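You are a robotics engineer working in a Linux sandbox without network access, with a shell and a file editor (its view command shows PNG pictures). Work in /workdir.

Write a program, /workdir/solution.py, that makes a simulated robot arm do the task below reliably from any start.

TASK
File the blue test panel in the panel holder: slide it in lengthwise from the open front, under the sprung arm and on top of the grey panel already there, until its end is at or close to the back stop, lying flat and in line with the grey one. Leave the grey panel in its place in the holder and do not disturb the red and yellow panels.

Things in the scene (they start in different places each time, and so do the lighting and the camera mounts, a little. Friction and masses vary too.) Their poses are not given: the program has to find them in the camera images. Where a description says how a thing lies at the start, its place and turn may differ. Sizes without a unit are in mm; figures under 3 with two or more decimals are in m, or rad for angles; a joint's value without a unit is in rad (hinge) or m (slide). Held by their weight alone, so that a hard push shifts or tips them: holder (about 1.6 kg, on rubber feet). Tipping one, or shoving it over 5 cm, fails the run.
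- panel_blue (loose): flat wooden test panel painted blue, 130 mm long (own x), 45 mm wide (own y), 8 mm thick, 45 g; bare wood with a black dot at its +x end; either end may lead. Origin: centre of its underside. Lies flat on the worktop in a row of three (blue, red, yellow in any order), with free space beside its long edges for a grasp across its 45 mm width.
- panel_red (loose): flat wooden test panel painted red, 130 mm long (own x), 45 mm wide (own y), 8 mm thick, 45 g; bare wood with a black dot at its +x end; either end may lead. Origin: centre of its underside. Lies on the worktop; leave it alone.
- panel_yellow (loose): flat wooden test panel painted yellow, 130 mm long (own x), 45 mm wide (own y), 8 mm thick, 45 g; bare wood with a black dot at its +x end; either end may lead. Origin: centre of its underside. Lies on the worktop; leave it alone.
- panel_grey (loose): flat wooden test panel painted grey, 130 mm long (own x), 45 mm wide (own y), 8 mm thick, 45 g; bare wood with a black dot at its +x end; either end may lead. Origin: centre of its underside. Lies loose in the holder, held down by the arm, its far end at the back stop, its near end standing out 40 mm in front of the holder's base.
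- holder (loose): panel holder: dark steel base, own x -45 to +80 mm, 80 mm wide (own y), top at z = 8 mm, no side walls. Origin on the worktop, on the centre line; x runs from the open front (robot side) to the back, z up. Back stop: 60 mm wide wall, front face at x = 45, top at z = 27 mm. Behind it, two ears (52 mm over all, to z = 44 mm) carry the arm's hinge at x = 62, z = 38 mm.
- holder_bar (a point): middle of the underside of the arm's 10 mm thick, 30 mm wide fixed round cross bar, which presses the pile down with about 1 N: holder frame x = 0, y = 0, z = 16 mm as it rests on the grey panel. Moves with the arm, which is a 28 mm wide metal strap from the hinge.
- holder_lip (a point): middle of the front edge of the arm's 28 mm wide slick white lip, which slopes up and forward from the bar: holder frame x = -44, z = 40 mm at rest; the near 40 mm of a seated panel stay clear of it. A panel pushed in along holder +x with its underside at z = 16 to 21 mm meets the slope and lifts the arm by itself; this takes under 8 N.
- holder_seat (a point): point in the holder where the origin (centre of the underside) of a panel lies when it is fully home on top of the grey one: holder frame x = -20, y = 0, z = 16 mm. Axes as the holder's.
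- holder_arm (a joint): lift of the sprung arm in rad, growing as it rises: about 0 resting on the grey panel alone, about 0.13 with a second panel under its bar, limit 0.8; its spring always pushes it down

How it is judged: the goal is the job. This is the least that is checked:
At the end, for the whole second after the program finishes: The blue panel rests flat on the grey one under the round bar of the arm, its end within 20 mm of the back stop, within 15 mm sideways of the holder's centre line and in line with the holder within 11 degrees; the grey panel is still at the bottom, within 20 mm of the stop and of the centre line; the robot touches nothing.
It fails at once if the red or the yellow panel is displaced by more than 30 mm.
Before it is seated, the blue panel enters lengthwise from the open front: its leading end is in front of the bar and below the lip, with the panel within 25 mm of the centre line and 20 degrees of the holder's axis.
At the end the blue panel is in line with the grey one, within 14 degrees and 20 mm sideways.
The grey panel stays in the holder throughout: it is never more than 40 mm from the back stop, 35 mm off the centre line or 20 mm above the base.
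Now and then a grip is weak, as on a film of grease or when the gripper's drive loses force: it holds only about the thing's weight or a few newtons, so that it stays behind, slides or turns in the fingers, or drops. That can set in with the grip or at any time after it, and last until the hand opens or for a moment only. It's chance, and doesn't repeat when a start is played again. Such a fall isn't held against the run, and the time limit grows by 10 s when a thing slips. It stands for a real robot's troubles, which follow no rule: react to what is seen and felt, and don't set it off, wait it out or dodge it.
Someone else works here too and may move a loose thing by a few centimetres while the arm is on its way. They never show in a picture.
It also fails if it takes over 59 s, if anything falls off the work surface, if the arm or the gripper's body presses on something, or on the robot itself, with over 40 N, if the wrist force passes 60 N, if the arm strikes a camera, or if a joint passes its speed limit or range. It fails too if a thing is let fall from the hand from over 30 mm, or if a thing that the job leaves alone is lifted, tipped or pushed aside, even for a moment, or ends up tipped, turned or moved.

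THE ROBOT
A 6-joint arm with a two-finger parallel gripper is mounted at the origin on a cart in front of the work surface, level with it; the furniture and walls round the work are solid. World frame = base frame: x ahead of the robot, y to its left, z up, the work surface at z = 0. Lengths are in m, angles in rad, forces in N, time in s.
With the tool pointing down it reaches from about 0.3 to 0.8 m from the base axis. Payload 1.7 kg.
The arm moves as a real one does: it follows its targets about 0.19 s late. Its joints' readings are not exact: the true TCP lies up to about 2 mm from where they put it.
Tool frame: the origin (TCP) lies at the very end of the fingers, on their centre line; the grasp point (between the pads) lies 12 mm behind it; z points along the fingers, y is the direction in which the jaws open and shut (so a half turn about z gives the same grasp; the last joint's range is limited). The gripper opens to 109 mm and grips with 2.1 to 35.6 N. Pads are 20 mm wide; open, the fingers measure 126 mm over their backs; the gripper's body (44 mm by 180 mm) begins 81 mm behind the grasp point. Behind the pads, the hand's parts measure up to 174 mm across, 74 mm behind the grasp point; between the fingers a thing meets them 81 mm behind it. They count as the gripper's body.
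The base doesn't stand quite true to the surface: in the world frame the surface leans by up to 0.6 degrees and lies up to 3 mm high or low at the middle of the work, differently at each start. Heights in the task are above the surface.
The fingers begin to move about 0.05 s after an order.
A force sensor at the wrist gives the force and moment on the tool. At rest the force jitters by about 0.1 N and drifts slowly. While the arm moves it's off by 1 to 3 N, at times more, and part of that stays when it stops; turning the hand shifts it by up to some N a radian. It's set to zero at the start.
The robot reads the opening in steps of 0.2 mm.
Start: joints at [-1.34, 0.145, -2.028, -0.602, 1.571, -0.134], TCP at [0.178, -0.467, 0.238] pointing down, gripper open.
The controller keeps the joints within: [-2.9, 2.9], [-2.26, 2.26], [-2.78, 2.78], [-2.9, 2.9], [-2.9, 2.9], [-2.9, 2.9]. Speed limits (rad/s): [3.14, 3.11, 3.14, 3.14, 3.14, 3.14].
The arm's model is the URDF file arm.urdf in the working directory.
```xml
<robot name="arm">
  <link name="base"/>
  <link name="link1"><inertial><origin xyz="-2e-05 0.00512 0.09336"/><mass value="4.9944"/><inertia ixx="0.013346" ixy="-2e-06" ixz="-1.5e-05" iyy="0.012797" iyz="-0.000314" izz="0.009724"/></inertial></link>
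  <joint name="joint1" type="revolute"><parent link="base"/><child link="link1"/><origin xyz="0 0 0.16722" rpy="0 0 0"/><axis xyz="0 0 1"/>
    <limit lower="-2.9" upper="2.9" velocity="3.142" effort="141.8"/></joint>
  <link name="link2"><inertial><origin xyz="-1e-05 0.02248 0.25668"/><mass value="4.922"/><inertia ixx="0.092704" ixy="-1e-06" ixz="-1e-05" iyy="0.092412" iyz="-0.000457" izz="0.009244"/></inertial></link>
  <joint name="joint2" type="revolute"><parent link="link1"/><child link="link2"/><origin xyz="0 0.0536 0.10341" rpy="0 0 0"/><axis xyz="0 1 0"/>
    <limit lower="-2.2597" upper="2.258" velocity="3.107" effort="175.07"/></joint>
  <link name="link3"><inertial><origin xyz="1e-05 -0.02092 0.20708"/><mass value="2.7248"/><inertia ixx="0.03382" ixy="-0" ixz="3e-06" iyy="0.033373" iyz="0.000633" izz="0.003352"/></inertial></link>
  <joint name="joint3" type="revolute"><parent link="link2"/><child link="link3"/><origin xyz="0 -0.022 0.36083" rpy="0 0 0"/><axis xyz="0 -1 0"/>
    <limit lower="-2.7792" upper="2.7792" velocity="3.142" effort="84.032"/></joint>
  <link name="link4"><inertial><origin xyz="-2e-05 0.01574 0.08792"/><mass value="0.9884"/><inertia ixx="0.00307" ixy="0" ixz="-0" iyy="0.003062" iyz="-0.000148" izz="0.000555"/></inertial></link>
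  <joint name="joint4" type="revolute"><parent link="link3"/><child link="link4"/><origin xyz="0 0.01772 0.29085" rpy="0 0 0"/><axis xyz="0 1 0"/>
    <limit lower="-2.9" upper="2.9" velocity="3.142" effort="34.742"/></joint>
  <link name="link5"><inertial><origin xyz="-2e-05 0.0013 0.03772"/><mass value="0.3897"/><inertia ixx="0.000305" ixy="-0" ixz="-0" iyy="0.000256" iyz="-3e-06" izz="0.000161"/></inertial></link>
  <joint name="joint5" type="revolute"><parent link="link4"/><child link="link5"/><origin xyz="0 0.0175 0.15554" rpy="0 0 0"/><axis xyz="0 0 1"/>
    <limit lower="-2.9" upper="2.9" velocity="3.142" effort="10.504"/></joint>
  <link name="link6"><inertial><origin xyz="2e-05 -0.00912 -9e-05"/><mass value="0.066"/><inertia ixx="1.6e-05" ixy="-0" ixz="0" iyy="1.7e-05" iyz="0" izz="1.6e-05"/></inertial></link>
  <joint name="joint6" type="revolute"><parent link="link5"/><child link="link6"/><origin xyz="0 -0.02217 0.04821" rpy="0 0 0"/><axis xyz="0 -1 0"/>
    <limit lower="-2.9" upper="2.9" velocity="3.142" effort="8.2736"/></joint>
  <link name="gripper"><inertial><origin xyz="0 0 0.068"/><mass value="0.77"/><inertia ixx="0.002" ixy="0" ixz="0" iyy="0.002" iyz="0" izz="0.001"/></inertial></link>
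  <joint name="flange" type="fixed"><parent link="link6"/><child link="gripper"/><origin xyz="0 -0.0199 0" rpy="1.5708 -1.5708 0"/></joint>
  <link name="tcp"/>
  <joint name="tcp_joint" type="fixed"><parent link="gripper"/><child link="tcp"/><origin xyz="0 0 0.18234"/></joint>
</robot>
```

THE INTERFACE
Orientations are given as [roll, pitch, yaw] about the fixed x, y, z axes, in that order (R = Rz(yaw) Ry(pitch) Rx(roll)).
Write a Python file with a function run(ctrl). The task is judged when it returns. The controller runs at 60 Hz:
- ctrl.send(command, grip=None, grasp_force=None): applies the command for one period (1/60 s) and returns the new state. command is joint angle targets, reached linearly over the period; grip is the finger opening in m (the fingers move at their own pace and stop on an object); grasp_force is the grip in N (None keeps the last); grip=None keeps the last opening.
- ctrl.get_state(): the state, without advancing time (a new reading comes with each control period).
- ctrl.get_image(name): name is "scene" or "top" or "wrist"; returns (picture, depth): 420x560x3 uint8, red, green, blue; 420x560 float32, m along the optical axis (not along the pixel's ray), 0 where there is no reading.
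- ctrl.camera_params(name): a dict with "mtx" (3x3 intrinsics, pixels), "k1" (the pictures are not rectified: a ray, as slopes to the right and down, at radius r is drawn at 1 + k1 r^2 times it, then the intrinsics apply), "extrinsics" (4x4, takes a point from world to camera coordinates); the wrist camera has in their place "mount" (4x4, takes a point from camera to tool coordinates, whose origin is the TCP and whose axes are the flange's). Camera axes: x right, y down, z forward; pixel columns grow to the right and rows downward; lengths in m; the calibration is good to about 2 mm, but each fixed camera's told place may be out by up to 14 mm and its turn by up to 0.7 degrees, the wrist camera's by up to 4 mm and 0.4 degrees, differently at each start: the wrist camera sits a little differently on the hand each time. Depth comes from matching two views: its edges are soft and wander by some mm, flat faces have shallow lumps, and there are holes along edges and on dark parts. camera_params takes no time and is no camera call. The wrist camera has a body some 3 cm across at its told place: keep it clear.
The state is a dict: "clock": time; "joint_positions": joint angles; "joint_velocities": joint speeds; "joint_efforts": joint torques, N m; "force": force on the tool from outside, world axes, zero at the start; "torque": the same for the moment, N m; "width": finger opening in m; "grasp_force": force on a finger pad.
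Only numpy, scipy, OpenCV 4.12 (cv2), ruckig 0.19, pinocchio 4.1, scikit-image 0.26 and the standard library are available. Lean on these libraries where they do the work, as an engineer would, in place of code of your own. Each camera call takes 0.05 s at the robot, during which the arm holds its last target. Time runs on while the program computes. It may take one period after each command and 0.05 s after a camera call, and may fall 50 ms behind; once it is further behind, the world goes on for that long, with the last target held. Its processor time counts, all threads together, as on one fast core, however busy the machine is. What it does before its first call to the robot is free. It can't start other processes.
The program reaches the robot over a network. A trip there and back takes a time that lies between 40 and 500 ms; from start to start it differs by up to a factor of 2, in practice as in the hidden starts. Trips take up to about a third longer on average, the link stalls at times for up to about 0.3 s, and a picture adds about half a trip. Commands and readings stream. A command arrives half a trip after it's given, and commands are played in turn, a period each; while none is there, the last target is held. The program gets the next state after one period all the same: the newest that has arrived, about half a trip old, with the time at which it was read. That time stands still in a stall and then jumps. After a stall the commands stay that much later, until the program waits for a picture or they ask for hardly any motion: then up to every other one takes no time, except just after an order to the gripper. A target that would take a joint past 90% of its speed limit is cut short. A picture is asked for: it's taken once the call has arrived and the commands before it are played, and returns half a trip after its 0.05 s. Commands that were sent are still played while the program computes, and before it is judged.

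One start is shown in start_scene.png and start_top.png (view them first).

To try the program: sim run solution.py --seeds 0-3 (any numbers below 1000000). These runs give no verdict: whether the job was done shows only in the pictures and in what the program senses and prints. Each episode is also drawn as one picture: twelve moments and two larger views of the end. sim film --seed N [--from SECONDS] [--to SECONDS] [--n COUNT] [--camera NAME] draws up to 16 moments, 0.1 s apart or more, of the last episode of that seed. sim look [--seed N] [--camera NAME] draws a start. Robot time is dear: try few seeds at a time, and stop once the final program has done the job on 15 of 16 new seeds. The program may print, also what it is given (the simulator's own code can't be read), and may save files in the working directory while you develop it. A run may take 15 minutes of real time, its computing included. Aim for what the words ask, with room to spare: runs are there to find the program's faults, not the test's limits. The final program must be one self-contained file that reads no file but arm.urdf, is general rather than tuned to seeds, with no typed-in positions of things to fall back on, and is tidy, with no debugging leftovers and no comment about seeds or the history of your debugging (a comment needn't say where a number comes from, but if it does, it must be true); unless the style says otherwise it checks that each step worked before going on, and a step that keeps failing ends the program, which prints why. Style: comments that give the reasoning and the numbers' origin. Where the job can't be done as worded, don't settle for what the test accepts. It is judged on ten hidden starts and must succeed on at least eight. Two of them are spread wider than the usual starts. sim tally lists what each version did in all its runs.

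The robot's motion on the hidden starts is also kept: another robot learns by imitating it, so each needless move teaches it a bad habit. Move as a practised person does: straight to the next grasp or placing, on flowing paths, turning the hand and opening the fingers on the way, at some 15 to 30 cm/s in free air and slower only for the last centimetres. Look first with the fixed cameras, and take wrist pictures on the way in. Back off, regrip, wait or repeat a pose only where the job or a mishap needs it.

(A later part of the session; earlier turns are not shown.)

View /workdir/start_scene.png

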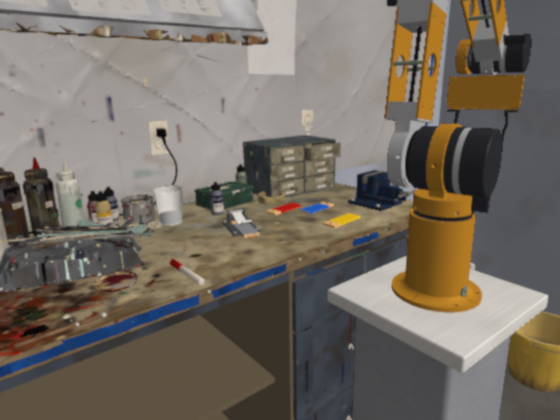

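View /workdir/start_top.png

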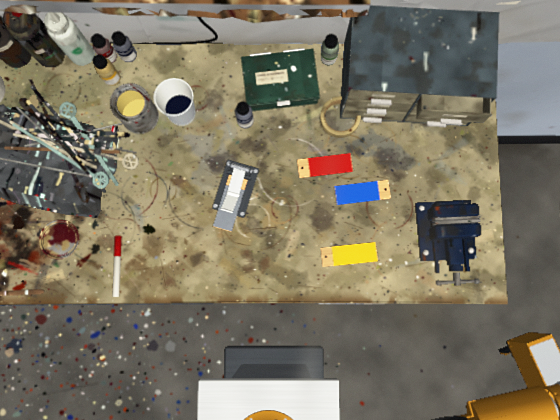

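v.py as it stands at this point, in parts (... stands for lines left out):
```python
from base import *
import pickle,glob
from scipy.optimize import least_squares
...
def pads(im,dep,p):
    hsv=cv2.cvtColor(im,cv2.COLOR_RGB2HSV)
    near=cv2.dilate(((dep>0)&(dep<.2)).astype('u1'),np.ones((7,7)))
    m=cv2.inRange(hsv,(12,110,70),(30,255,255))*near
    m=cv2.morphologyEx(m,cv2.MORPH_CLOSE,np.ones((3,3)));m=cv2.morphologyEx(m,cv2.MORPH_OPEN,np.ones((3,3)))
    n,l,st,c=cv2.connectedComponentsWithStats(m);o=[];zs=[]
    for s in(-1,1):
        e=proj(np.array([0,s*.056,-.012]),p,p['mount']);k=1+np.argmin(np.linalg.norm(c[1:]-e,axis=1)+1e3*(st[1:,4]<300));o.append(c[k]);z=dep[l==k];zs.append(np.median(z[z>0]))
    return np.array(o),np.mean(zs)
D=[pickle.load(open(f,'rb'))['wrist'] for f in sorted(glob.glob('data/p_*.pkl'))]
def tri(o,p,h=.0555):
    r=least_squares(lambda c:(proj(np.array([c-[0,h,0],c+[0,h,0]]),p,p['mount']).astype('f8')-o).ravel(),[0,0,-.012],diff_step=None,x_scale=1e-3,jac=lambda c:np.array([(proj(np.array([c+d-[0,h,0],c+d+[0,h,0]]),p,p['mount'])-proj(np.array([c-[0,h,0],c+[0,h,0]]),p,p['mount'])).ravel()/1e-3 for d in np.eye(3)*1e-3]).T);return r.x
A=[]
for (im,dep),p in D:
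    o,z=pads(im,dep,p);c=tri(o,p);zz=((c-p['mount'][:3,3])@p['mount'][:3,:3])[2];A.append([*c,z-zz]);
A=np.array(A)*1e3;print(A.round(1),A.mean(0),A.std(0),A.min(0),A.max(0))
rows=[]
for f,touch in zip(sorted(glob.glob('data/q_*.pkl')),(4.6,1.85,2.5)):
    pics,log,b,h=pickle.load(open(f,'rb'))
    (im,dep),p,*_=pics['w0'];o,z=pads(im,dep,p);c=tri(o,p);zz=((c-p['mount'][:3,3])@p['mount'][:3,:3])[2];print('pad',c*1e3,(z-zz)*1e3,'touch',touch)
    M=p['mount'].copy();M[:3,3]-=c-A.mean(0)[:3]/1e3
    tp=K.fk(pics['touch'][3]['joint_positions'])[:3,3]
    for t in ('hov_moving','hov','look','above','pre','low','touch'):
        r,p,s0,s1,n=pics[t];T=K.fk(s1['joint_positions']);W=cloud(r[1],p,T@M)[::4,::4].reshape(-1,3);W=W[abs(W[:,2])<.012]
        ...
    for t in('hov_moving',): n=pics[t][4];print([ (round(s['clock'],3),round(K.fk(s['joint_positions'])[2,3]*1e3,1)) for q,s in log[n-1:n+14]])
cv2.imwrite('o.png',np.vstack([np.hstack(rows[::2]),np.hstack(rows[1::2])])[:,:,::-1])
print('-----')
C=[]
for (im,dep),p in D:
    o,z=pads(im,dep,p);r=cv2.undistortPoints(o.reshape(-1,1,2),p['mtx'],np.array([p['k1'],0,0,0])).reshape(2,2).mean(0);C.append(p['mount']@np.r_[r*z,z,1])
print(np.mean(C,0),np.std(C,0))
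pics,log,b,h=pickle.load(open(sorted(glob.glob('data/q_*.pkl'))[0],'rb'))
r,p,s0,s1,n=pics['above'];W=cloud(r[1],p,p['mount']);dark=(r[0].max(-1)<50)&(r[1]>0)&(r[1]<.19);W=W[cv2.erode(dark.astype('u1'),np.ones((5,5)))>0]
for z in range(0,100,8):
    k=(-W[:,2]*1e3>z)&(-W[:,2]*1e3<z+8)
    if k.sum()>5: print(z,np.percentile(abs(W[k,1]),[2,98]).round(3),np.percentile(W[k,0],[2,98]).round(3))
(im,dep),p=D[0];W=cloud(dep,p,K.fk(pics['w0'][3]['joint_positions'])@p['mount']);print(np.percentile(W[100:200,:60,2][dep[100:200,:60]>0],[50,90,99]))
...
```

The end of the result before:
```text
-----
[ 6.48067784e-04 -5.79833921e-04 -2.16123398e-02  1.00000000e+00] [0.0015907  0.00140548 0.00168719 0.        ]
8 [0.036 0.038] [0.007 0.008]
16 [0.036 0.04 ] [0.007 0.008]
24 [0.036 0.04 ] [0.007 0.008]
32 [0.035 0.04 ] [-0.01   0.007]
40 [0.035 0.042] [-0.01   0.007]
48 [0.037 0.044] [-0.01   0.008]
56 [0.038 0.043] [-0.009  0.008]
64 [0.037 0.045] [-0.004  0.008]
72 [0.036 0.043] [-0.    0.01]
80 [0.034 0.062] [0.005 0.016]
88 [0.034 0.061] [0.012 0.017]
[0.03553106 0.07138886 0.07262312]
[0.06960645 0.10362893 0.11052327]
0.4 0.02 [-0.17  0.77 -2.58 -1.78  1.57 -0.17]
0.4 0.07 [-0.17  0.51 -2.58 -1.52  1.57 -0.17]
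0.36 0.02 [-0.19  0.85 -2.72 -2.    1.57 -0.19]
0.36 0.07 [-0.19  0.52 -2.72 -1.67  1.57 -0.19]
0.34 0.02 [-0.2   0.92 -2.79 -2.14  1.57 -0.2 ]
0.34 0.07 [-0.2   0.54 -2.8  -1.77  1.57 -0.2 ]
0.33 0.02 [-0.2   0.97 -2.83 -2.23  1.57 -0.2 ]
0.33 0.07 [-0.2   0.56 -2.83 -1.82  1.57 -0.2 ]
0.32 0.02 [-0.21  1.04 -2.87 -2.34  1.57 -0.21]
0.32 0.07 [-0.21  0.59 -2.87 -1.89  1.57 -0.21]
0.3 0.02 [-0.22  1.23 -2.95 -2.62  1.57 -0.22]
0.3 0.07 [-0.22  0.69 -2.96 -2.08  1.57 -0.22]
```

```bash
cd /workdir; cat > solution.py <<'E'
"""File the blue test panel in the sprung panel holder.

The top camera gives the rough layout. A wrist picture on the way down fixes the
grasp, a second one in front of the holder shows the held panel and the holder
together, and a last one from the retreat checks the result. The panel is held at
its middle: its weight then has no lever to turn it, and the fingers (45 mm apart)
pass on either side of the holder's 28 mm wide arm. Contact is stiff (about 25 N/mm)
and felt some 0.3 s late, so all heights come from the pictures, not from touch.

Units are m, rad, N and s. Poses are 4x4 matrices with z up. The "hand" pose is the
TCP's turned half round its x axis, so that it is level when the tool points down;
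its x axis points to the wrist camera's side, which is the side that leads.
"""
import cv2
import numpy as np
import pinocchio as pin
from ruckig import InputParameter, Ruckig, Trajectory
from scipy.spatial.transform import Rotation

cv2.setNumThreads(1)

PERIOD = 1 / 60
FLIP = np.diag([1.0, -1.0, -1.0, 1.0])

# Panel and holder sizes from the task; paint length and screws measured in wrist pictures.
LENGTH, WIDTH, THICKNESS = 0.130, 0.045, 0.008
PAINT = 0.104
STOP_X, LIP_X, LIP_Z, SEAT_Z = 0.045, -0.044, 0.040, 0.016
SCREWS = [(x, y) for x in (-0.038, 0.072) for y in (-0.034, 0.034)]

# Tool-frame midpoint of the two pads as calibrate_wrist_camera() measures it, averaged
# over many starts and checked to about 0.5 mm by touching the worktop.
PAD_MIDPOINT = np.array([0.0006, -0.0004, -0.0216])

OPENINGS = (0.066, 0.055)  # 10 mm of play beside the panel, 5 mm where it is tight
SHUT = 0.030               # well under the panel's width, so that a loss shows at once
GRIP_FORCE = 25.0          # three times the 8 N that the push may take
TIP_HEIGHT = 0.002         # fingertips above the panel's underside: 6 mm of pad holds it
HOVER = 0.060              # lowest height from which a displaced panel is still in view
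LOOK_X, LOOK_Z = -0.065, 0.070  # leading end for the look: 21 mm before the lip, 30 mm above
ENTRY_X, ENTRY_Z = -0.056, 0.0185  # height: middle of the task's 16 to 21 mm window
STOP_GAP = 0.002           # about the measuring error, so the stop is not rammed
MIN_REACH = 0.350          # joint 3 meets its limit 0.345 m from the base axis
FAST, APPROACH, SLIDE = 0.28, 0.16, 0.10  # top speeds in free air, near things, under the arm
ATTEMPTS = 5               # at about 9 s each, as many as fit in the time limit


class Failure(Exception):
    """The job cannot go on."""


class Mishap(Exception):
    """A step went wrong, but the panel can be picked up again."""


# ---------------------------------------------------------------- geometry

def pose(x=0.0, y=0.0, z=0.0, yaw=0.0, pitch=0.0, roll=0.0):
    matrix = np.eye(4)
    matrix[:3, :3] = pin.rpy.rpyToMatrix(roll, pitch, yaw)
    matrix[:3, 3] = x, y, z
    return matrix


def coordinates(matrix):
    """Inverse of pose()."""
    return np.r_[matrix[:3, 3], pin.rpy.matrixToRpy(matrix[:3, :3].copy())[::-1]]


def yaw_of(matrix):
    return np.arctan2(matrix[1, 0], matrix[0, 0])


def tilt_of(matrix):
    return np.arccos(np.clip(matrix[2, 2], -1, 1))


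def level(matrix, z):
    """The same place and heading, without tilt, at height z."""
    return pose(matrix[0, 3], matrix[1, 3], z, yaw_of(matrix))


def wrap(angle):
    return (angle + np.pi) % (2 * np.pi) - np.pi


def transform(matrix, points):
    return np.asarray(points) @ matrix[:3, :3].T + matrix[:3, 3]


def grid(*axes):
    return np.stack(np.meshgrid(*axes, indexing="ij"), -1).reshape(-1, len(axes))


def grow(mask, pixels):
    return cv2.dilate(mask.astype(np.uint8), np.ones((2 * pixels + 1,) * 2, np.uint8)) > 0


class Plane:
    """z = a x + b y + c, fitted to the points that lie within each tolerance in turn."""

    def __init__(self, points, tolerances):
        terms = np.c_[points[:, :2], np.ones(len(points))]
        self.abc = np.array([0, 0, np.median(points[:, 2])])
        for tolerance in tolerances:
            near = np.abs(terms @ self.abc - points[:, 2]) < tolerance
            self.abc = np.linalg.lstsq(terms[near], points[near, 2], rcond=None)[0]

    def z(self, x, y):
        a, b, c = self.abc.tolist()
        return a * x + b * y + c

    def frame(self, x, y, yaw=0.0):
        """Pose on the plane with z along its normal."""
        matrix = pose(x, y, self.z(x, y), yaw)
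        tilt = pin.Quaternion.FromTwoVectors(np.array([0.0, 0, 1]), np.r_[-self.abc[:2], 1])
        matrix[:3, :3] = tilt.matrix() @ matrix[:3, :3]
        return matrix


# ---------------------------------------------------------------- cameras

class Camera:
    def __init__(self, ctrl, name):
        self.params = ctrl.camera_params(name)
        self.matrix, self.k1 = self.params["mtx"], self.params["k1"]
        pixels = np.indices((420, 560), np.float32)[::-1].transpose(1, 2, 0)
        slopes = cv2.undistortPoints(pixels.reshape(-1, 1, 2), self.matrix,
                                     np.array([self.k1, 0, 0, 0])).reshape(420, 560, 2)
        self.rays = np.dstack([slopes, np.ones((420, 560), np.float32)])

    def project(self, points):
        slopes = points[..., :2] / points[..., 2:]
        slopes *= 1 + self.k1 * (slopes[..., :1] ** 2 + slopes[..., 1:] ** 2)
        return (slopes * self.matrix.diagonal()[:2] + self.matrix[:2, 2]).astype(np.float32)


class View:
    """One picture, with each pixel's world point and its height above the worktop."""

    def __init__(self, camera, place, image, depth, noise):
        self.camera, self.place, self.noise = camera, place, noise
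        self.rgb = image.astype(np.float32)
        depth = np.where(depth > 0, depth, cv2.medianBlur(depth, 5))  # fills pinholes
        self.valid = depth > 0
        self.points = cv2.transform(camera.rays * depth[..., None], place[:3])
        # The worktop is at z = 0 give or take its lean and the camera's error.
        bench = self.valid & (np.abs(self.points[..., 2]) < 0.03)
        if bench.mean() < 0.05:
            raise Failure("the worktop is not in view")
        self.surface = Plane(self.points[::6, ::6][bench[::6, ::6]], noise * np.array([8, 4, 2.5]))
        self.height = self.points[..., 2] - self.surface.z(self.points[..., 0], self.points[..., 1])
        self.bare = self.valid & (np.abs(self.height) < 4 * noise)

    def pixels(self, points):
        return self.camera.project(transform(np.linalg.inv(self.place), points))

    def sample(self, layer, points):
        """Values of an image layer at rows of world points; 0 outside the picture."""
        return cv2.remap(layer.astype(np.float32, copy=False), self.pixels(points), None,
                         cv2.INTER_LINEAR)

    def on_plane(self, mask, frame):
        """Where the rays of the masked pixels meet the xy plane of the frame, in that frame."""
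        camera = np.linalg.inv(frame) @ self.place
        rays = self.camera.rays[mask] @ camera[:3, :3].T
        return camera[:2, 3] - rays[:, :2] * (camera[2, 3] / rays[:, 2:])

    def covered_by(self, panel):
        corners = grid([-LENGTH / 2, LENGTH / 2], [-WIDTH / 2, WIDTH / 2], [0, THICKNESS])
        outline = cv2.convexHull(self.pixels(transform(panel, corners)).round().astype(np.int32))
        return cv2.fillConvexPoly(np.zeros(self.valid.shape, np.uint8), outline, 1) > 0

    def columns(self, mask):
        """(x, y, height) of the masked pixels: things standing on the worktop."""
        return np.c_[self.points[mask][:, :2], self.height[mask]]


def calibrate_wrist_camera(camera, image, depth):
    """The camera's mount, corrected by where it sees the open hand's orange pads.

    The told mount may be 4 mm out, too much for gripping an 8 mm panel off a table.
    """
    mount = camera.params["mount"].copy()
    orange = cv2.inRange(cv2.cvtColor(image, cv2.COLOR_RGB2HSV), (12, 110, 70), (30, 255, 255))
    orange *= grow((depth > 0) & (depth < 0.2), 3)
    for operation in (cv2.MORPH_CLOSE, cv2.MORPH_OPEN):
        orange = cv2.morphologyEx(orange, operation, np.ones((3, 3), np.uint8))
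    _, labels, stats, centres = cv2.connectedComponentsWithStats(orange)
    pads = []
    for side in (-0.055, 0.055):  # half the full opening
        expected = camera.project(transform(np.linalg.inv(mount), PAD_MIDPOINT + [0, side, 0]))
        miss = np.linalg.norm(centres - expected, axis=1)
        miss[stats[:, cv2.CC_STAT_AREA] < 300] = np.inf
        if miss.min() > 30:
            raise Failure("the wrist camera does not see the finger pads")
        pad = labels == miss.argmin()
        pads.append(camera.rays[pad].mean(0) * np.median(depth[pad & (depth > 0)]))
    mount[:3, 3] += PAD_MIDPOINT - transform(mount, np.mean(pads, 0))
    return mount


def top_camera_error(top, wrist):
    """Shift (x, y) that lays the top view on the wrist view, from the worktop's stains."""
    step, half, reach = 0.002, 55, 20  # a 22 cm patch, sought within 4 cm

    def stains(view, cells):
        axis = np.arange(-cells, cells + 1) * step
        xy = grid(axis, axis).reshape(len(axis), len(axis), 2) + wrist.place[:2, 3]
        points = np.dstack([xy, view.surface.z(xy[..., 0], xy[..., 1])])
        grey = np.log(view.sample(view.rgb[..., 1], points) + 10)
        detail = cv2.GaussianBlur(grey, (0, 0), 1) - cv2.GaussianBlur(grey, (0, 0), 4)
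        return np.clip(detail, -0.1, 0.1) * ~grow(view.sample(view.bare, points) < 0.5, 2)

    match = cv2.matchTemplate(stains(top, half + reach), stains(wrist, half), cv2.TM_CCORR_NORMED)
    _, best, _, (column, row) = cv2.minMaxLoc(match)
    return (reach - np.array([row, column])) * step if best > 0.3 else np.zeros(2)


# ---------------------------------------------------------------- finding things

def find_blue(view, heading, wood_leads=None):
    """Pose of the blue panel, x towards the end nearer the heading, and whether that end
    is the bare one. None if the panel is not in view."""
    # The paint's blue exceeds its red and green by far more than the vice's does.
    red, green, blue = cv2.split(view.rgb)
    blueness = np.minimum(blue - red, 3 * (blue - green))
    blueness[view.valid & (view.height < -0.006)] = 0
    paint = blueness > max(75, 0.6 * cv2.blur(blueness, (7, 7)).max())
    count, labels, stats, centres = cv2.connectedComponentsWithStats(paint.astype(np.uint8))
    if count < 2:
        return None
    # The holder's arm can cut the paint in two, so nearby pieces count too.
    areas = stats[1:, cv2.CC_STAT_AREA]
    apart = np.linalg.norm(centres[1:] - centres[1 + areas.argmax()], axis=1)
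    pieces = (areas > 0.1 * areas.max()) & (apart < 3 * np.sqrt(areas.max()))
    paint = np.r_[False, pieces][labels]
    inner = view.points[~grow(~paint, 2) & view.valid]
    if len(inner) < 100:
        return None

    # The top face is taken as parallel to the worktop unless it leans by more than the
    # depth's lumps can fake, and as lying on it unless it is clearly higher.
    x, y, _ = np.median(inner, 0)
    ground = view.surface.frame(x, y)
    face = Plane(inner, [0.1, 0.01, 4 * view.noise]).frame(x, y)
    face_height = face[2, 3] - ground[2, 3]
    if tilt_of(np.linalg.inv(ground) @ face) < 60 * view.noise:
        lying = face_height < THICKNESS + 4 * view.noise
        face = ground @ pose(z=THICKNESS if lying else face_height)

    spots = view.on_plane(paint, face).astype(np.float32)
    corners = cv2.boxPoints(cv2.minAreaRect(spots * 1000)) / 1000
    axis = max(corners[1] - corners[0], corners[2] - corners[1], key=np.linalg.norm)
    yaw = np.arctan2(axis[1], axis[0])
    face = face @ pose(*corners.mean(0), 0, yaw + np.pi * (np.cos(yaw - heading) < 0))
    length, width = np.ptp(view.on_plane(paint, face), axis=0)
    if abs(width - WIDTH) > 0.010 or not 0.055 < length < PAINT + 0.012:
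        return None

    # Just beyond each end of the paint: is it in plain sight, and is it bare wood
    # (red over green by about 20 %, against 7 % on the worktop)?
    open_to_view, woodness = {}, {}
    top_of_face = transform(np.linalg.inv(face), view.points[view.valid])[:, 2] < 0.006
    clear = np.zeros(view.valid.shape, np.float32)
    clear[view.valid] = top_of_face
    for end in (-1, 1):
        beyond = grid(end * (length / 2 + np.linspace(0.003, 0.012, 4)),
                      np.linspace(-0.018, 0.018, 9), [0])
        beyond = transform(face, beyond)[None]
        open_to_view[end] = view.sample(clear, beyond).mean()
        r, g, _ = np.median(view.sample(view.rgb, beyond)[0], 0)
        woodness[end] = r - g if open_to_view[end] > 0.3 else 0.12 * np.median(red[view.bare])
    if wood_leads is None:
        wood_leads = bool(woodness[1] > woodness[-1])
    # With part of the paint hidden, measure from the end that is in sight.
    centre = 0.0
    if length < PAINT - 0.003:
        centre = max(open_to_view, key=open_to_view.get) * (length - PAINT) / 2
    centre += (LENGTH - PAINT) / 2 * (1 if wood_leads else -1)
    return face @ pose(x=centre, z=-THICKNESS), wood_leads


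def holder_pattern(step):
    """Points on and round the holder as rows (x, y, z, tan, bright): +1 or -1 where the
    point should or should not look like the tan worktop, or bright; 0 where either goes."""
    x, y = grid(np.arange(-0.092, 0.088, step) + step / 2,
                np.arange(-0.048, 0.048, step) + step / 2).T

    def box(x0, x1, half, margin=0.0):
        return (x > x0 - margin) & (x < x1 + margin) & (np.abs(y) < half + margin)

    base, grey = (-0.045, 0.080, 0.040), (STOP_X - LENGTH, 0.015, WIDTH / 2)
    screw = np.min([np.hypot(x - sx, y - sy) for sx, sy in SCREWS], 0) < 0.005
    arm_z = np.interp(x, [LIP_X, -0.005, 0.005, 0.062], [LIP_Z + 0.001, 0.022, 0.026, 0.040])
    rows = np.c_[x, y, np.zeros((len(x), 3))]
    for where, z, tan, bright in [
            (box(*grey, 0.007), SEAT_Z, 1, 0),
            (box(*base, 0.007), THICKNESS, 1, 0),
            (box(*base), THICKNESS, -1, -1),
            (box(-0.045, 0.080, 0.026), SEAT_Z, 0, 0),  # hinge, stop and bare wood: too mixed
            (box(*grey), SEAT_Z, -0.5, 0),
            (box(LIP_X, 0.050, 0.014), arm_z, 0, 0.7),
            (screw, THICKNESS + 0.001, -1, 2)]:
        rows[where, 2:] = np.c_[z + 0 * x, tan + 0 * x, bright + 0 * x][where]
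    return rows[rows[:, 3:].any(1)].astype(np.float32)


COARSE_PATTERN, FINE_PATTERN = holder_pattern(0.008), holder_pattern(0.002)


def find_holder(view, guesses, hidden):
    """Pose of the holder, refined from the best of the (x, y, yaw) guesses, and the share
    of it that is in view. None if nothing there looks like it."""
    red, green, blue = cv2.split(view.rgb)
    bright = red + green + blue + 1
    tan = (red - blue) / bright
    # Both cues are taken relative to the worktop, which cancels the lighting.
    cues = np.dstack([np.clip((tan - np.median(tan[view.bare]) + 0.085) / 0.05, -1, 1),
                      np.clip((bright / np.median(bright[view.bare]) - 1) / 0.35, -1, 1),
                      np.ones_like(tan)])
    cues[hidden] = 0

    def best_of(trials, pattern):
        tx, ty, yaw = trials.astype(np.float32).T[..., None]
        px, py, pz, want_tan, want_bright = pattern.T
        x = tx + np.cos(yaw) * px - np.sin(yaw) * py
        y = ty + np.sin(yaw) * px + np.cos(yaw) * py
        seen = view.sample(cues, np.dstack([x, y, view.surface.z(x, y) + pz]))
        weight = np.abs(want_tan) + np.abs(want_bright)
        agreed = (seen[..., 0] * want_tan + seen[..., 1] * want_bright).sum(1) / weight.sum()
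        share = (seen[..., 2] * weight).sum(1) / weight.sum()
        k = np.argmax(agreed / (share + 0.1))  # the 0.1 keeps a lucky scrap from winning
        return trials[k], agreed[k] / (share[k] + 1e-6), share[k]

    found, _, _ = best_of(guesses, COARSE_PATTERN)
    moves = grid(*[[-1, 0, 1]] * 3) * [1, 1, 15]  # 15 rad/m: a turn moves the ends as far
    for step in (0.004, 0.002, 0.002, 0.001, 0.001, 0.0005):
        found, match, share = best_of(found + step * moves, FINE_PATTERN)
    if match < 0.5 or share < 0.1:
        return None
    return view.surface.frame(*found), share


def holder_guesses_anywhere(top):
    """Pale spots at the height of the holder's arm, with the front towards the robot."""
    red, _, blue = cv2.split(top.rgb)
    spots = top.valid & (top.height > 0.012) & (top.height < 0.05)
    spots &= (blue > 1.2 * np.median(blue[top.bare])) & (np.abs(red - blue) < 0.2 * blue)
    xy = top.points[::2, ::2][spots[::2, ::2]][:, :2]
    xy = xy[np.abs(np.linalg.norm(xy, axis=1) - 0.6) < 0.22]  # within the arm's reach
    if not len(xy):
        raise Failure("the top camera does not see the holder")
    return np.vstack([np.c_[xy, np.full(len(xy), yaw)] for yaw in np.arange(-0.9, 0.91, 0.15)])


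def holder_guesses_near(holder):
    """Allows for the top camera's error and for someone having moved the holder."""
    shifts = np.arange(-0.05, 0.051, 0.005)
    return grid(shifts, shifts, np.arange(-0.3, 0.31, 0.1)) + [*holder[:2, 3], yaw_of(holder)]


def leading_end(panel, holder):
    """(x, y, z, yaw, pitch, roll) of the panel's leading end in the holder's frame."""
    return coordinates(np.linalg.inv(holder) @ panel @ pose(x=LENGTH / 2))


def is_in_mouth(panel, holder):
    x, y, z, yaw, _, _ = leading_end(panel, holder)
    return (LIP_X - 0.004 < x < STOP_X + 0.01 and abs(y) < 0.025 and abs(yaw) < 0.35
            and SEAT_Z - 0.005 < z < SEAT_Z + 0.016)


def is_seated(panel, holder):
    """Well inside the task's limits of 20 mm from the stop, 15 mm sideways and 11 degrees."""
    x, y, z, yaw, pitch, roll = leading_end(panel, holder)
    return (abs(STOP_X - x) < 0.008 and abs(y) < 0.007 and abs(z - SEAT_Z) < 0.005
            and max(abs(yaw), abs(pitch), abs(roll)) < 0.09)


# ---------------------------------------------------------------- planning

def clearance(hand, obstacles, opening, carrying=False):
    """Least distance from the hand to (x, y, height) columns; negative if they overlap."""
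    # Boxes as (centre x, half length, half width, underside) in the hand's frame.
    boxes = [(0, 0.010, opening / 2 + 0.009, 0),      # fingertips
             (0, 0.012, opening / 2 + 0.014, 0.030),  # fingers, measured in wrist pictures
             (0, 0.022, 0.090, 0.084),                # body and finger slides
             (0.066, 0.025, 0.030, 0.140)]            # wrist camera
    if carrying:
        boxes.append((0, LENGTH / 2 + 0.02, WIDTH / 2, -TIP_HEIGHT))
    near = obstacles[np.abs(obstacles[:, :2] - hand[:2, 3]).max(1) < 0.15]
    x, y, z = transform(np.linalg.inv(hand), near).T
    return min(np.max([np.abs(x - cx) - hx, np.abs(y) - hy, low - z], 0).min(initial=1.0)
               for cx, hx, hy, low in boxes)


def choose_grasp(panel, surface, obstacles, least_offset):
    """Hand pose and opening with room to spare, as near the panel's middle as possible."""
    above_surface = pose(z=-surface.z(*panel[:2, 3])) @ panel
    # Any grasp in this range keeps the pads on the panel and 10 mm before the back stop.
    offsets = np.arange(-0.040, 0.031, 0.005)
    options = []
    for offset in offsets[offsets >= min(least_offset, offsets[-1])]:
        hold = pose(x=offset, z=TIP_HEIGHT)
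        for opening in OPENINGS:
            room = clearance(above_surface @ hold, obstacles, opening)
            merit = min(room, 0.010) - 0.1 * abs(offset) + 0.3 * opening
            options.append((merit, room, panel @ hold, opening))
    _, room, grasp, opening = max(options, key=lambda option: option[0])
    if room < -0.005:  # more than the depth's soft edges can explain
        raise Failure("there is no room for the hand at the blue panel")
    return grasp, opening


def rounded_path(poses, cuts):
    """Dense coordinates along the poses, each corner rounded over the length in cuts."""
    corners = np.array([coordinates(p) for p in poses])
    corners[:, 3] = np.unwrap(corners[:, 3])
    pieces, t = [corners[:1]], np.linspace(0, 1, 40)[:, None]
    for i, (before, after) in enumerate(cuts, 1):
        ends = []
        for j, cut in ((i - 1, before), (i + 1, after)):
            leg = corners[j] - corners[i]
            most = 0.9 if j in (0, len(corners) - 1) else 0.5  # two corners share an inner leg
            ends.append(corners[i] + leg * min(most, cut / (np.linalg.norm(leg[:3]) + 1e-9)))
        pieces.append((1 - t) ** 2 * ends[0] + 2 * t * (1 - t) * corners[i] + t ** 2 * ends[1])
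    return np.vstack(pieces + [corners[-1:]])


class Path:
    """A rounded path by its length; a radian of turn counts as 0.18 m."""

    def __init__(self, poses, cuts=()):
        self.points = rounded_path(poses, cuts)
        steps = np.diff(self.points, axis=0) * [1, 1, 1, 0.18, 0.18, 0.18]
        self.lengths = np.r_[0, np.cumsum(np.linalg.norm(steps, axis=1) + 1e-9)]
        self.length = self.lengths[-1]

    def at(self, length):
        return pose(*[np.interp(length, self.lengths, column) for column in self.points.T])


def free_path(start, goal, obstacles, opening, carrying=False):
    """The lowest arc from start to goal that passes 2 cm from everything in between."""
    def room(hand):
        return clearance(hand, obstacles, opening, carrying)

    # Close to the ends no arc can have more room than the ends themselves.
    room_at_start, room_at_goal = room(start) - 0.005, room(goal) - 0.005
    for rise in np.arange(0, 0.2, 0.025):
        top = goal[2, 3] + rise
        poses, cuts = [start], []
        if start[2, 3] < top - 0.02:
            poses.append(level(start, top))
            cuts.append((0.045, 0.07))
        if rise > 0:
            poses.append(level(goal, top))
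            cuts.append((0.15, 0.08))
        path = Path(poses + [goal], cuts)
        if all(room(path.at(s)) >= min(0.02, room_at_start + 0.1 * max(0, s - 0.05),
                                       room_at_goal + 0.1 * (path.length - s))
               for s in np.arange(0.03, path.length, 0.025)):
            return path
    raise Failure("no clear path for the hand")


# ---------------------------------------------------------------- the arm

class Arm:
    def __init__(self, ctrl):
        self.model = pin.buildModelFromUrdf("arm.urdf")
        self.data, self.tcp = self.model.createData(), self.model.getFrameId("tcp")
        self.ctrl = ctrl
        self.state = ctrl.get_state()
        self.joints = np.array(self.state["joint_positions"])
        self.opening, self.force, self.holding = self.state["width"], GRIP_FORCE, False

    def hand_at(self, joints):
        pin.framesForwardKinematics(self.model, self.data, np.asarray(joints))
        return self.data.oMf[self.tcp].homogeneous @ FLIP

    @property
    def target(self):
        return self.hand_at(self.joints)

    @property
    def measured(self):
        return self.hand_at(self.state["joint_positions"])

    def step(self, hand=None):
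        """One control period, towards a hand pose close to the last one."""
        if hand is not None:
            joints, goal = self.joints.copy(), pin.SE3(hand @ FLIP)
            for _ in range(3):  # Newton steps; ample from one period away
                jacobian = pin.computeFrameJacobian(self.model, self.data, joints, self.tcp)
                error = pin.log6(pin.SE3(self.hand_at(joints) @ FLIP).actInv(goal)).vector
                joints += np.linalg.solve(jacobian, error)
            if (np.any(np.abs(joints) > self.model.upperPositionLimit - 0.005)
                    or np.any(np.abs(joints - self.joints) > 0.85 * self.model.velocityLimit * PERIOD)):
                raise Failure("the path leaves the arm's reach")
            self.joints = joints
        self.state = self.ctrl.send(self.joints, grip=self.opening, grasp_force=self.force)

    def wait(self, seconds, until=lambda: False):
        for _ in range(round(seconds / PERIOD)):
            if until():
                return True
            self.step()
        return until()

    def trouble(self, force_before):
        if self.holding and self.state["width"] < WIDTH - 0.004:
            return "the panel slipped out of the fingers"
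        # Above the 8 N that the push may take, plus the 3 N the sensor errs in motion.
        if np.linalg.norm(self.state["force"] - force_before) > 11:
            return "the hand met something"
        return None

    def follow(self, path, speed):
        """Jerk-limited move along the path; brakes and raises Mishap on trouble."""
        move, profile = InputParameter(1), Trajectory(1)
        move.target_position, move.max_velocity = [path.length], [speed]
        move.max_acceleration, move.max_jerk = [0.7], [3.5]
        Ruckig(1).calculate(move, profile)
        force_before = np.array(self.state["force"])
        for t in np.arange(PERIOD, profile.duration + PERIOD, PERIOD):
            (done,), (velocity,), _ = profile.at_time(min(t, profile.duration))
            self.step(path.at(done))
            trouble = self.trouble(force_before)
            if trouble:
                self.brake(path, done, velocity, force_before)
                raise Mishap(trouble)

    def brake(self, path, done, velocity, force_before):
        """Stop along the path. After a bump the targets have run ahead of the hand, so
        they go back to 3 mm before the place where it is held up."""
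        bumped = np.linalg.norm(self.state["force"] - force_before) > 8
        here, lengths = self.measured[:3, 3], np.linspace(0, done, 100)
        if bumped:
            rest = min(lengths, key=lambda s: np.linalg.norm(path.at(s)[:3, 3] - here)) - 0.003
        else:
            rest = min(path.length, done + velocity * 0.1)
        move, profile = InputParameter(1), Trajectory(1)
        move.current_position, move.current_velocity = [done], [velocity]
        move.target_position, move.max_velocity = [rest], [FAST]
        move.max_acceleration, move.max_jerk = [2.5], [40.0]
        Ruckig(1).calculate(move, profile)
        for t in np.arange(PERIOD, profile.duration + PERIOD, PERIOD):
            self.step(path.at(profile.at_time(min(t, profile.duration))[0][0]))

    def arrive(self, tolerance):
        """The arm runs late: wait until the readings have come this near the target."""
        self.wait(1.0, lambda: np.linalg.norm((self.measured - self.target)[:3, 3]) < tolerance)

    def grip(self):
        self.opening, self.force = SHUT, GRIP_FORCE
        self.wait(1.2, lambda: self.state["width"] < WIDTH - 0.004
                  or (self.state["width"] < WIDTH + 0.003 and self.state["grasp_force"] > 0.1))
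        if abs(self.state["width"] - WIDTH) > 0.004:
            raise Mishap("the fingers did not close on the panel")
        self.holding = True

    def release(self, opening=OPENINGS[0]):
        self.opening, self.holding = opening, False
        if not self.wait(1.5, lambda: self.state["width"] > WIDTH + 0.003):
            raise Failure("the gripper does not open")


# ---------------------------------------------------------------- the job

class Job:
    def __init__(self, ctrl):
        self.ctrl, self.arm = ctrl, Arm(ctrl)
        self.wrist, top_camera = Camera(ctrl, "wrist"), Camera(ctrl, "top")
        # The noise figures are the scatter of each camera's depth on the bare worktop.
        self.top = View(top_camera, np.linalg.inv(top_camera.params["extrinsics"]),
                        *ctrl.get_image("top"), noise=0.0025)
        self.mount = calibrate_wrist_camera(self.wrist, *ctrl.get_image("wrist"))

        holder = find_holder(self.top, holder_guesses_anywhere(self.top), ~self.top.valid)
        blue = find_blue(self.top, 0.0)
        if not holder or not blue:
            raise Failure("the top camera does not see the " + ("blue panel" if holder else "holder"))
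        # The top camera's heights may be 2 cm out; z = 0 is within 5 mm of the worktop.
        self.holder, self.panel = level(holder[0], 0), level(blue[0], 0)
        standing = self.top.valid & (self.top.height > 0.02)
        standing[1::2] = standing[:, 1::2] = False  # one column in 5 mm is enough
        self.obstacles = self.top.columns(standing)
        self.top_corrected = False
        self.wood_leads = None

    def wrist_view(self):
        """A picture at the end of a move. After 0.1 s the hand has all but arrived, so the
        readings that follow the picture tell from where it was taken."""
        arm = self.arm
        arm.wait(0.1)
        image, depth = self.ctrl.get_image("wrist")
        arm.state = self.ctrl.get_state()
        arm.arrive(0.003)
        view = View(self.wrist, arm.measured @ FLIP @ self.mount, image, depth, noise=0.0007)
        view.hand = arm.measured
        view.own_parts = grow(view.valid & (view.points[..., 2] > view.hand[2, 3] - 0.002), 7)
        return view

    def holder_in(self, view, panel):
        hidden = view.own_parts | grow(view.covered_by(panel), 3)
        return find_holder(view, holder_guesses_near(self.holder), hidden)

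    def travel(self, goal):
        arm = self.arm
        width = WIDTH if arm.holding else arm.opening
        arm.follow(free_path(arm.target, goal, self.obstacles, width, arm.holding), FAST)

    def least_offset(self):
        """A holder close to the robot needs a grasp nearer the leading end."""
        hand = self.holder @ pose(x=LOOK_X - LENGTH / 2)
        return 1.2 * (MIN_REACH - np.linalg.norm(hand[:2, 3]))

    def turned_to_lead(self, panel):
        """Either end may lead: take the one that needs less turning. Beyond a right angle
        from the arm's own direction the wrist camera would swing under the forearm."""
        bearing = np.arctan2(panel[1, 3], panel[0, 3])

        def cost(option):
            yaw = yaw_of(option)
            return (abs(wrap(yaw - yaw_of(self.holder))) + 0.3 * abs(wrap(yaw - yaw_of(self.arm.target)))
                    + 10 * (abs(wrap(yaw - bearing)) > 1.75))
        return min(panel, panel @ pose(yaw=np.pi), key=cost)

    def locate_panel(self):
        """Move over the place where the panel should be and find it with the wrist camera;
        from higher up if it is not there."""
        for height in (HOVER, 0.13, 0.22):
            hover = level(self.turned_to_lead(self.panel), self.panel[2, 3] + height)
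            while clearance(hover, self.obstacles, OPENINGS[0]) < 0.02:
                hover[2, 3] += 0.01
            self.travel(hover)
            view = self.wrist_view()
            if not self.top_corrected:
                shift = top_camera_error(self.top, view)
                self.obstacles[:, :2] += shift
                self.holder[:2, 3] += shift
                self.top_corrected = True
            blue = find_blue(view, yaw_of(hover))
            if blue:
                self.panel, self.wood_leads = blue
                if self.turned_to_lead(self.panel) is not self.panel and abs(wrap(
                        yaw_of(self.panel) - np.arctan2(self.panel[1, 3], self.panel[0, 3]))) > 1.9:
                    self.panel, self.wood_leads = self.panel @ pose(yaw=np.pi), not self.wood_leads
                return view
        raise Failure("the wrist camera cannot find the blue panel")

    def pick(self, view):
        arm, panel = self.arm, self.panel
        if tilt_of(panel) > 0.6:
            raise Failure("the blue panel leans too steeply to be picked up")
        # Low things are sharp only in the wrist view; tall ones reach beyond its field.
        low = view.valid & (view.height > 0.004) & ~view.own_parts & ~grow(view.covered_by(panel), 7)
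        low[1::2] = low[:, 1::2] = False
        obstacles = np.vstack([view.columns(low), self.obstacles[self.obstacles[:, 2] > HOVER]])
        grasp, arm.opening = choose_grasp(panel, view.surface, obstacles, self.least_offset())
        # Line up first, so that the last 2 cm run straight down beside the panel.
        arm.follow(Path([arm.target, grasp @ pose(z=0.035), grasp], [(0.05, 0.015)]), APPROACH)
        arm.wait(0.1)
        arm.grip()
        self.grasp = grasp
        self.in_hand = np.linalg.inv(grasp) @ panel

    def hand_for(self, x, z):
        """Hand pose that holds the panel in line with the holder, its leading end at x."""
        return self.holder @ pose(x=x - LENGTH / 2, z=z) @ np.linalg.inv(self.in_hand)

    def carry_to_holder(self):
        """Bring the panel before the holder, then measure both in one picture, so that
        the errors of camera and arm cancel."""
        arm = self.arm
        for height in (LOOK_Z, LOOK_Z, 0.13):
            self.travel(self.hand_for(LOOK_X, height))
            view = self.wrist_view()
            blue = find_blue(view, yaw_of(view.hand), self.wood_leads)
            if arm.state["width"] < WIDTH - 0.004:
                raise Mishap("the panel slipped out of the fingers")
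            in_hand = np.linalg.inv(view.hand) @ blue[0] if blue else None
            # Turned by over 0.15 rad, it leaves a corner of the pads standing out below.
            if not blue or tilt_of(in_hand) > 0.15 or abs(in_hand[2, 3] + TIP_HEIGHT) > 0.005:
                self.put_back()
                raise Mishap("the panel turned or slid in the fingers")
            self.in_hand = in_hand
            holder = self.holder_in(view, blue[0])
            if holder:
                self.holder, share = holder
                if share > 0.15:
                    return
        self.put_back()
        raise Failure("the wrist camera cannot find the holder")

    def put_back(self):
        """Lay the panel where it came from. A light grip lets the worktop level it."""
        arm = self.arm
        self.travel(level(self.grasp, self.grasp[2, 3] + LOOK_Z))
        arm.force = 5.0
        arm.follow(Path([arm.target, self.grasp @ pose(z=0.003)]), SLIDE)
        arm.arrive(0.003)
        arm.release()

    def slide_in(self):
        """Down in front of the lip and home under the arm, in one stroke."""
        arm = self.arm
        panel = arm.target @ self.in_hand
        x, _, z, *_ = leading_end(panel, self.holder)
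        if is_in_mouth(panel, self.holder):
            poses, cuts = [self.hand_for((2 * x + STOP_X) / 3, ENTRY_Z)], [(0.01, 0.01)]
        else:
            poses, cuts = [self.hand_for(ENTRY_X, ENTRY_Z)], [(0.020, 0.018)]
            if x > ENTRY_X:  # the holder is nearer than thought: get clear of the lip first
                poses, cuts = [self.hand_for(LOOK_X, z - 0.01)] + poses, [(0.015, 0.015)] + cuts
        # It ends 1.5 mm above the grey panel, which the stiff arm must not press on.
        home = self.hand_for(STOP_X - STOP_GAP, SEAT_Z + 0.0015)
        arm.follow(Path([arm.target] + poses + [home], cuts), SLIDE)
        arm.arrive(0.004)

    def let_go_and_inspect(self):
        """Open, rise beside the arm and look at the result."""
        arm = self.arm
        self.panel = arm.target @ self.in_hand
        arm.release()
        start = arm.target
        away = level(start @ pose(x=-0.045), self.holder[2, 3] + 0.10)
        arm.follow(Path([start, level(start, start[2, 3] + 0.045), away], [(0.025, 0.04)]), FAST)
        view = self.wrist_view()
        blue = find_blue(view, yaw_of(self.holder), self.wood_leads)
        if not blue:
            raise Mishap("the blue panel is not to be seen at the holder")
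        self.panel = blue[0]
        holder = self.holder_in(view, self.panel)
        if holder:
            self.holder = holder[0]
        return view

    def recover(self):
        """Get the hand empty, and guess where the panel now lies."""
        arm = self.arm
        if arm.holding:
            panel = arm.measured @ self.in_hand
            if arm.state["width"] > WIDTH - 0.004 and panel[2, 3] > self.holder[2, 3] + SEAT_Z + 0.012:
                self.put_back()  # still held, and too high to let go
            else:
                self.panel = level(panel, np.clip(panel[2, 3], 0, SEAT_Z))
        arm.release()

    def run(self):
        self.arm.opening = OPENINGS[0]
        view = None
        for _ in range(ATTEMPTS):
            try:
                view = view or self.locate_panel()
                self.pick(view)
                if not is_in_mouth(self.panel, self.holder):
                    self.carry_to_holder()
                self.slide_in()
                view = self.let_go_and_inspect()
                x, y, _, yaw, _, _ = leading_end(self.panel, self.holder)
                print(f"panel {1000 * (STOP_X - x):.1f} mm from the stop, {1000 * y:.1f} mm off "
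                      f"the centre line, turned {np.degrees(yaw):.1f} degrees")
                if is_seated(self.panel, self.holder):
                    return
            except Mishap as mishap:
                print(f"{self.arm.state['clock']:.1f} s: {mishap}")
                view = None
                self.recover()
        raise Failure(f"the panel is not seated after {ATTEMPTS} attempts")


def run(ctrl):
    try:
        Job(ctrl).run()
        print("done: the blue panel is filed")
    except (Failure, Mishap) as reason:
        print("stopped:", reason)
E
sed -i '/^from scipy/d' solution.py
cat > off.py <<'E'
import pickle,glob,time,solution as S,numpy as np,cv2
class C:
    def __init__(s,p): s.p=p
    def camera_params(s,n): return s.p
A=S.Arm.__new__(S.Arm);A.model=S.pin.buildModelFromUrdf('arm.urdf');A.data=A.model.createData();A.tcp=A.model.getFrameId('tcp')
def draw(v,im,P,c,box):
    x0,x1,h,z=box;px=v.pixels(S.transform(P,np.array([[x0,-h,z],[x1,-h,z],[x1,h,z],[x0,h,z]])));cv2.polylines(im,[(px*16).astype('i4')],True,c,1,cv2.LINE_AA,4)
PB=(-.065,.065,.0225,.008);HB=(-.045,.08,.04,.008)
def top(r,p):
    t=time.process_time();c=S.Camera(C(p),'');t1=time.process_time();v=S.View(c,np.linalg.inv(p['extrinsics']),*r,.0025);g=S.holder_guesses_anywhere(v);h=S.find_holder(v,g,~v.valid);t2=time.process_time();b=S.find_blue(v,0)
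    print(len(g),np.round([t1-t,t2-t1,time.process_time()-t2],3),h and S.coordinates(h[0]).round(3)[:4],b and S.coordinates(b[0]).round(3),b and b[1]);return v,h,b
if __name__=='__main__':
  ims=[]
  for f in sorted(glob.glob('data/p_*.pkl')):
    d=pickle.load(open(f,'rb'));v,h,b=top(*d['top']);im=d['top'][0][0].copy()
    if h:draw(v,im,h[0],(0,255,0),HB)
    if b:draw(v,im,b[0],(255,0,255),PB)
    ims.append(im[120:320,150:430])
  cv2.imwrite('o.png',np.vstack([np.hstack(ims[i:i+6]) for i in range(0,24,6)])[:,:,::-1])
  for f in sorted(glob.glob('data/q_*.pkl')):
    pics,log,_,_=pickle.load(open(f,'rb'));tv,h,b=top(*pics['top'][:2]);w=S.Camera(C(pics['w0'][1]),'');M=S.calibrate_wrist_camera(w,*pics['w0'][0])
    for t in('hov','look','above','pre'):
        t0=time.process_time();H=A.hand_at(pics[t][3]['joint_positions']);v=S.View(w,H@S.FLIP@M,*pics[t][0],.0007);t1=time.process_time()
        if t=='hov': r=S.find_blue(v,0);print('blue',S.coordinates(r[0]).round(4),r[1],S.top_camera_error(tv,v),(r[0]-b[0])[:2,3])
        else: r=S.find_holder(v,S.holder_guesses_near(h[0]),S.grow(v.points[...,2]>H[2,3],7)&v.valid);print(t,r and S.coordinates(r[0]).round(4),r and r[1])
        print('   ',t1-t0,time.process_time()-t1)
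E
OMP_NUM_THREADS=1 python off.py
```

View /workdir/o.png

```text
5031 [0.019 0.148 0.011] [ 0.611  0.115  0.009 -0.255] [ 0.468 -0.088  0.006 -0.415 -0.002  0.012] False
5382 [0.017 0.097 0.01 ] [ 0.587  0.058  0.009 -0.3  ] [ 0.621 -0.281  0.007 -0.479  0.004  0.004] False
5941 [0.017 0.105 0.009] [0.616 0.021 0.005 0.053] [ 0.464 -0.139  0.004 -0.024 -0.009 -0.006] True
5499 [0.017 0.08  0.009] [ 0.491  0.198 -0.004  0.27 ] [ 0.478 -0.192 -0.007  1.167 -0.002  0.013] False
6331 [0.018 0.101 0.01 ] [ 0.574  0.224 -0.007 -0.263] [ 0.552 -0.061 -0.007 -0.877  0.006 -0.005] False
5876 [0.017 0.087 0.01 ] [ 0.599  0.101  0.004 -0.068] [ 0.478 -0.18   0.005  0.912  0.004 -0.001] False
6734 [0.017 0.107 0.011] [ 0.5    0.092 -0.    -0.158] [ 0.431 -0.203 -0.003 -0.074 -0.013  0.008] True
5928 [0.017 0.088 0.009] [ 0.566  0.11  -0.002 -0.143] [ 0.396 -0.224 -0.005  0.221 -0.004  0.009] True
5863 [0.017 0.085 0.009] [ 0.503  0.003 -0.    -0.293] [ 0.619 -0.252  0.    -1.12  -0.002 -0.004] True
6058 [0.017 0.087 0.01 ] [0.639 0.161 0.008 0.157] [ 0.548 -0.203  0.01  -1.139 -0.005 -0.003] False
5317 [0.017 0.08  0.009] [ 0.562  0.093  0.002 -0.202] [ 0.513 -0.233 -0.002  0.374  0.001  0.015] False
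4849 [0.017 0.074 0.01 ] [0.509 0.14  0.003 0.172] [ 4.670e-01 -1.200e-01  3.000e-03 -1.107e+00 -1.000e-03 -5.000e-03] True
5915 [0.017 0.085 0.009] [ 0.51   0.207 -0.002 -0.195] [ 0.493 -0.229 -0.003 -0.798 -0.008  0.011] True
5603 [0.017 0.079 0.009] [ 0.605  0.069  0.014 -0.158] [ 0.551 -0.139  0.013 -1.049  0.002  0.009] False
5356 [0.017 0.077 0.009] [0.546 0.187 0.004 0.225] [ 0.519 -0.119  0.006  1.488  0.006 -0.005] False
6279 [0.018 0.089 0.009] [ 0.584  0.153  0.01  -0.262] [ 3.630e-01 -2.220e-01  6.000e-03 -1.423e+00  1.300e-02  1.000e-03] True
6227 [0.017 0.122 0.009] [ 0.494  0.169  0.001 -0.082] [ 4.760e-01 -1.580e-01  5.000e-03  1.565e+00  1.100e-02 -1.000e-03] False
5525 [0.018 0.081 0.009] [ 0.553  0.116  0.009 -0.075] [ 0.59  -0.063  0.007 -0.96   0.009  0.004] False
4862 [0.017 0.073 0.01 ] [ 0.585  0.242 -0.005 -0.248] [ 0.435 -0.247 -0.011  0.857 -0.014 -0.002] False
5031 [0.017 0.078 0.01 ] [ 0.621  0.23  -0.004 -0.263] [ 0.556 -0.265 -0.011  0.254 -0.08   0.167] False
6136 [0.016 0.087 0.009] [0.62  0.143 0.006 0.03 ] [ 0.557 -0.282  0.013 -0.098 -0.005 -0.015] True
5642 [0.017 0.081 0.009] [ 0.567  0.242  0.016 -0.255] [ 0.62  -0.284  0.015 -0.565  0.002  0.002] True
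5213 [0.017 0.075 0.009] [ 0.582  0.098  0.006 -0.247] [ 0.549 -0.08   0.007  1.503  0.004 -0.002] True
6331 [0.017 0.093 0.009] [0.522 0.081 0.01  0.082] [ 0.538 -0.188  0.011  0.566  0.002 -0.001] False
5382 [0.017 0.079 0.009] [ 0.587  0.058  0.009 -0.3  ] [ 0.621 -0.281  0.007 -0.479  0.004  0.004] False
blue [ 0.6185 -0.2799  0.0032 -0.4617  0.001   0.0066] False [-0.004  0.002] [-0.00278579  0.00159448]
    0.0037409080000001538 0.01685079399999978
look [ 0.5795  0.0602  0.0055 -0.285  -0.0011  0.0079] 0.5460714
    0.0035852790000001633 0.05626843800000003
above [ 0.5805  0.0602  0.0049 -0.285  -0.0007  0.008 ] 1.0
    0.004269767999999896 0.05557029900000021
pre [ 0.5795  0.0602  0.0052 -0.2975 -0.0012  0.0083] 0.45631102
    0.003863018000000107 0.05637634800000013
5031 [0.018 0.079 0.01 ] [ 0.611  0.115  0.009 -0.255] [ 0.468 -0.088  0.006 -0.415 -0.002  0.012] False
blue [ 0.474  -0.1004  0.0012 -0.4082 -0.0019  0.0006] False [-0.012 -0.004] [ 0.00647052 -0.0128888 ]
    0.0037865879999996466 0.01711268400000021
look [ 0.5989  0.1097  0.0034 -0.2625 -0.0045  0.0016] 0.5923041
    0.0035970280000001686 0.05549504900000013
above [ 0.5989  0.1117  0.003  -0.255  -0.0036  0.0016] 1.0
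    0.0035386889999999838 0.05068717999999972
pre [ 0.5989  0.1112  0.0035 -0.2625 -0.0046  0.0025] 0.5066004
    0.003609019000000213 0.054741179000000084
5499 [0.017 0.09  0.009] [ 0.491  0.198 -0.004  0.27 ] [ 0.478 -0.192 -0.007  1.167 -0.002  0.013] False
blue [ 0.4861 -0.2129  0.0012  1.1725  0.0098  0.0073] False [ 0.008 -0.02 ] [ 0.00838232 -0.02076053]
    0.0035691289999997267 0.016466304000000154
look [ 0.4991  0.1802  0.0005  0.2775  0.0085 -0.0007] 0.5688259
    0.0037134079999998626 0.054924369000000084
above [ 4.996e-01  1.802e-01  8.000e-04  2.775e-01  7.300e-03 -4.000e-04] 0.99173224
    0.0036764489999998595 0.050022680999999736
pre [ 4.996e-01  1.807e-01  9.000e-04  2.800e-01  6.800e-03 -4.000e-04] 0.47021756
    0.0035434080000005252 0.054047718999999717
```

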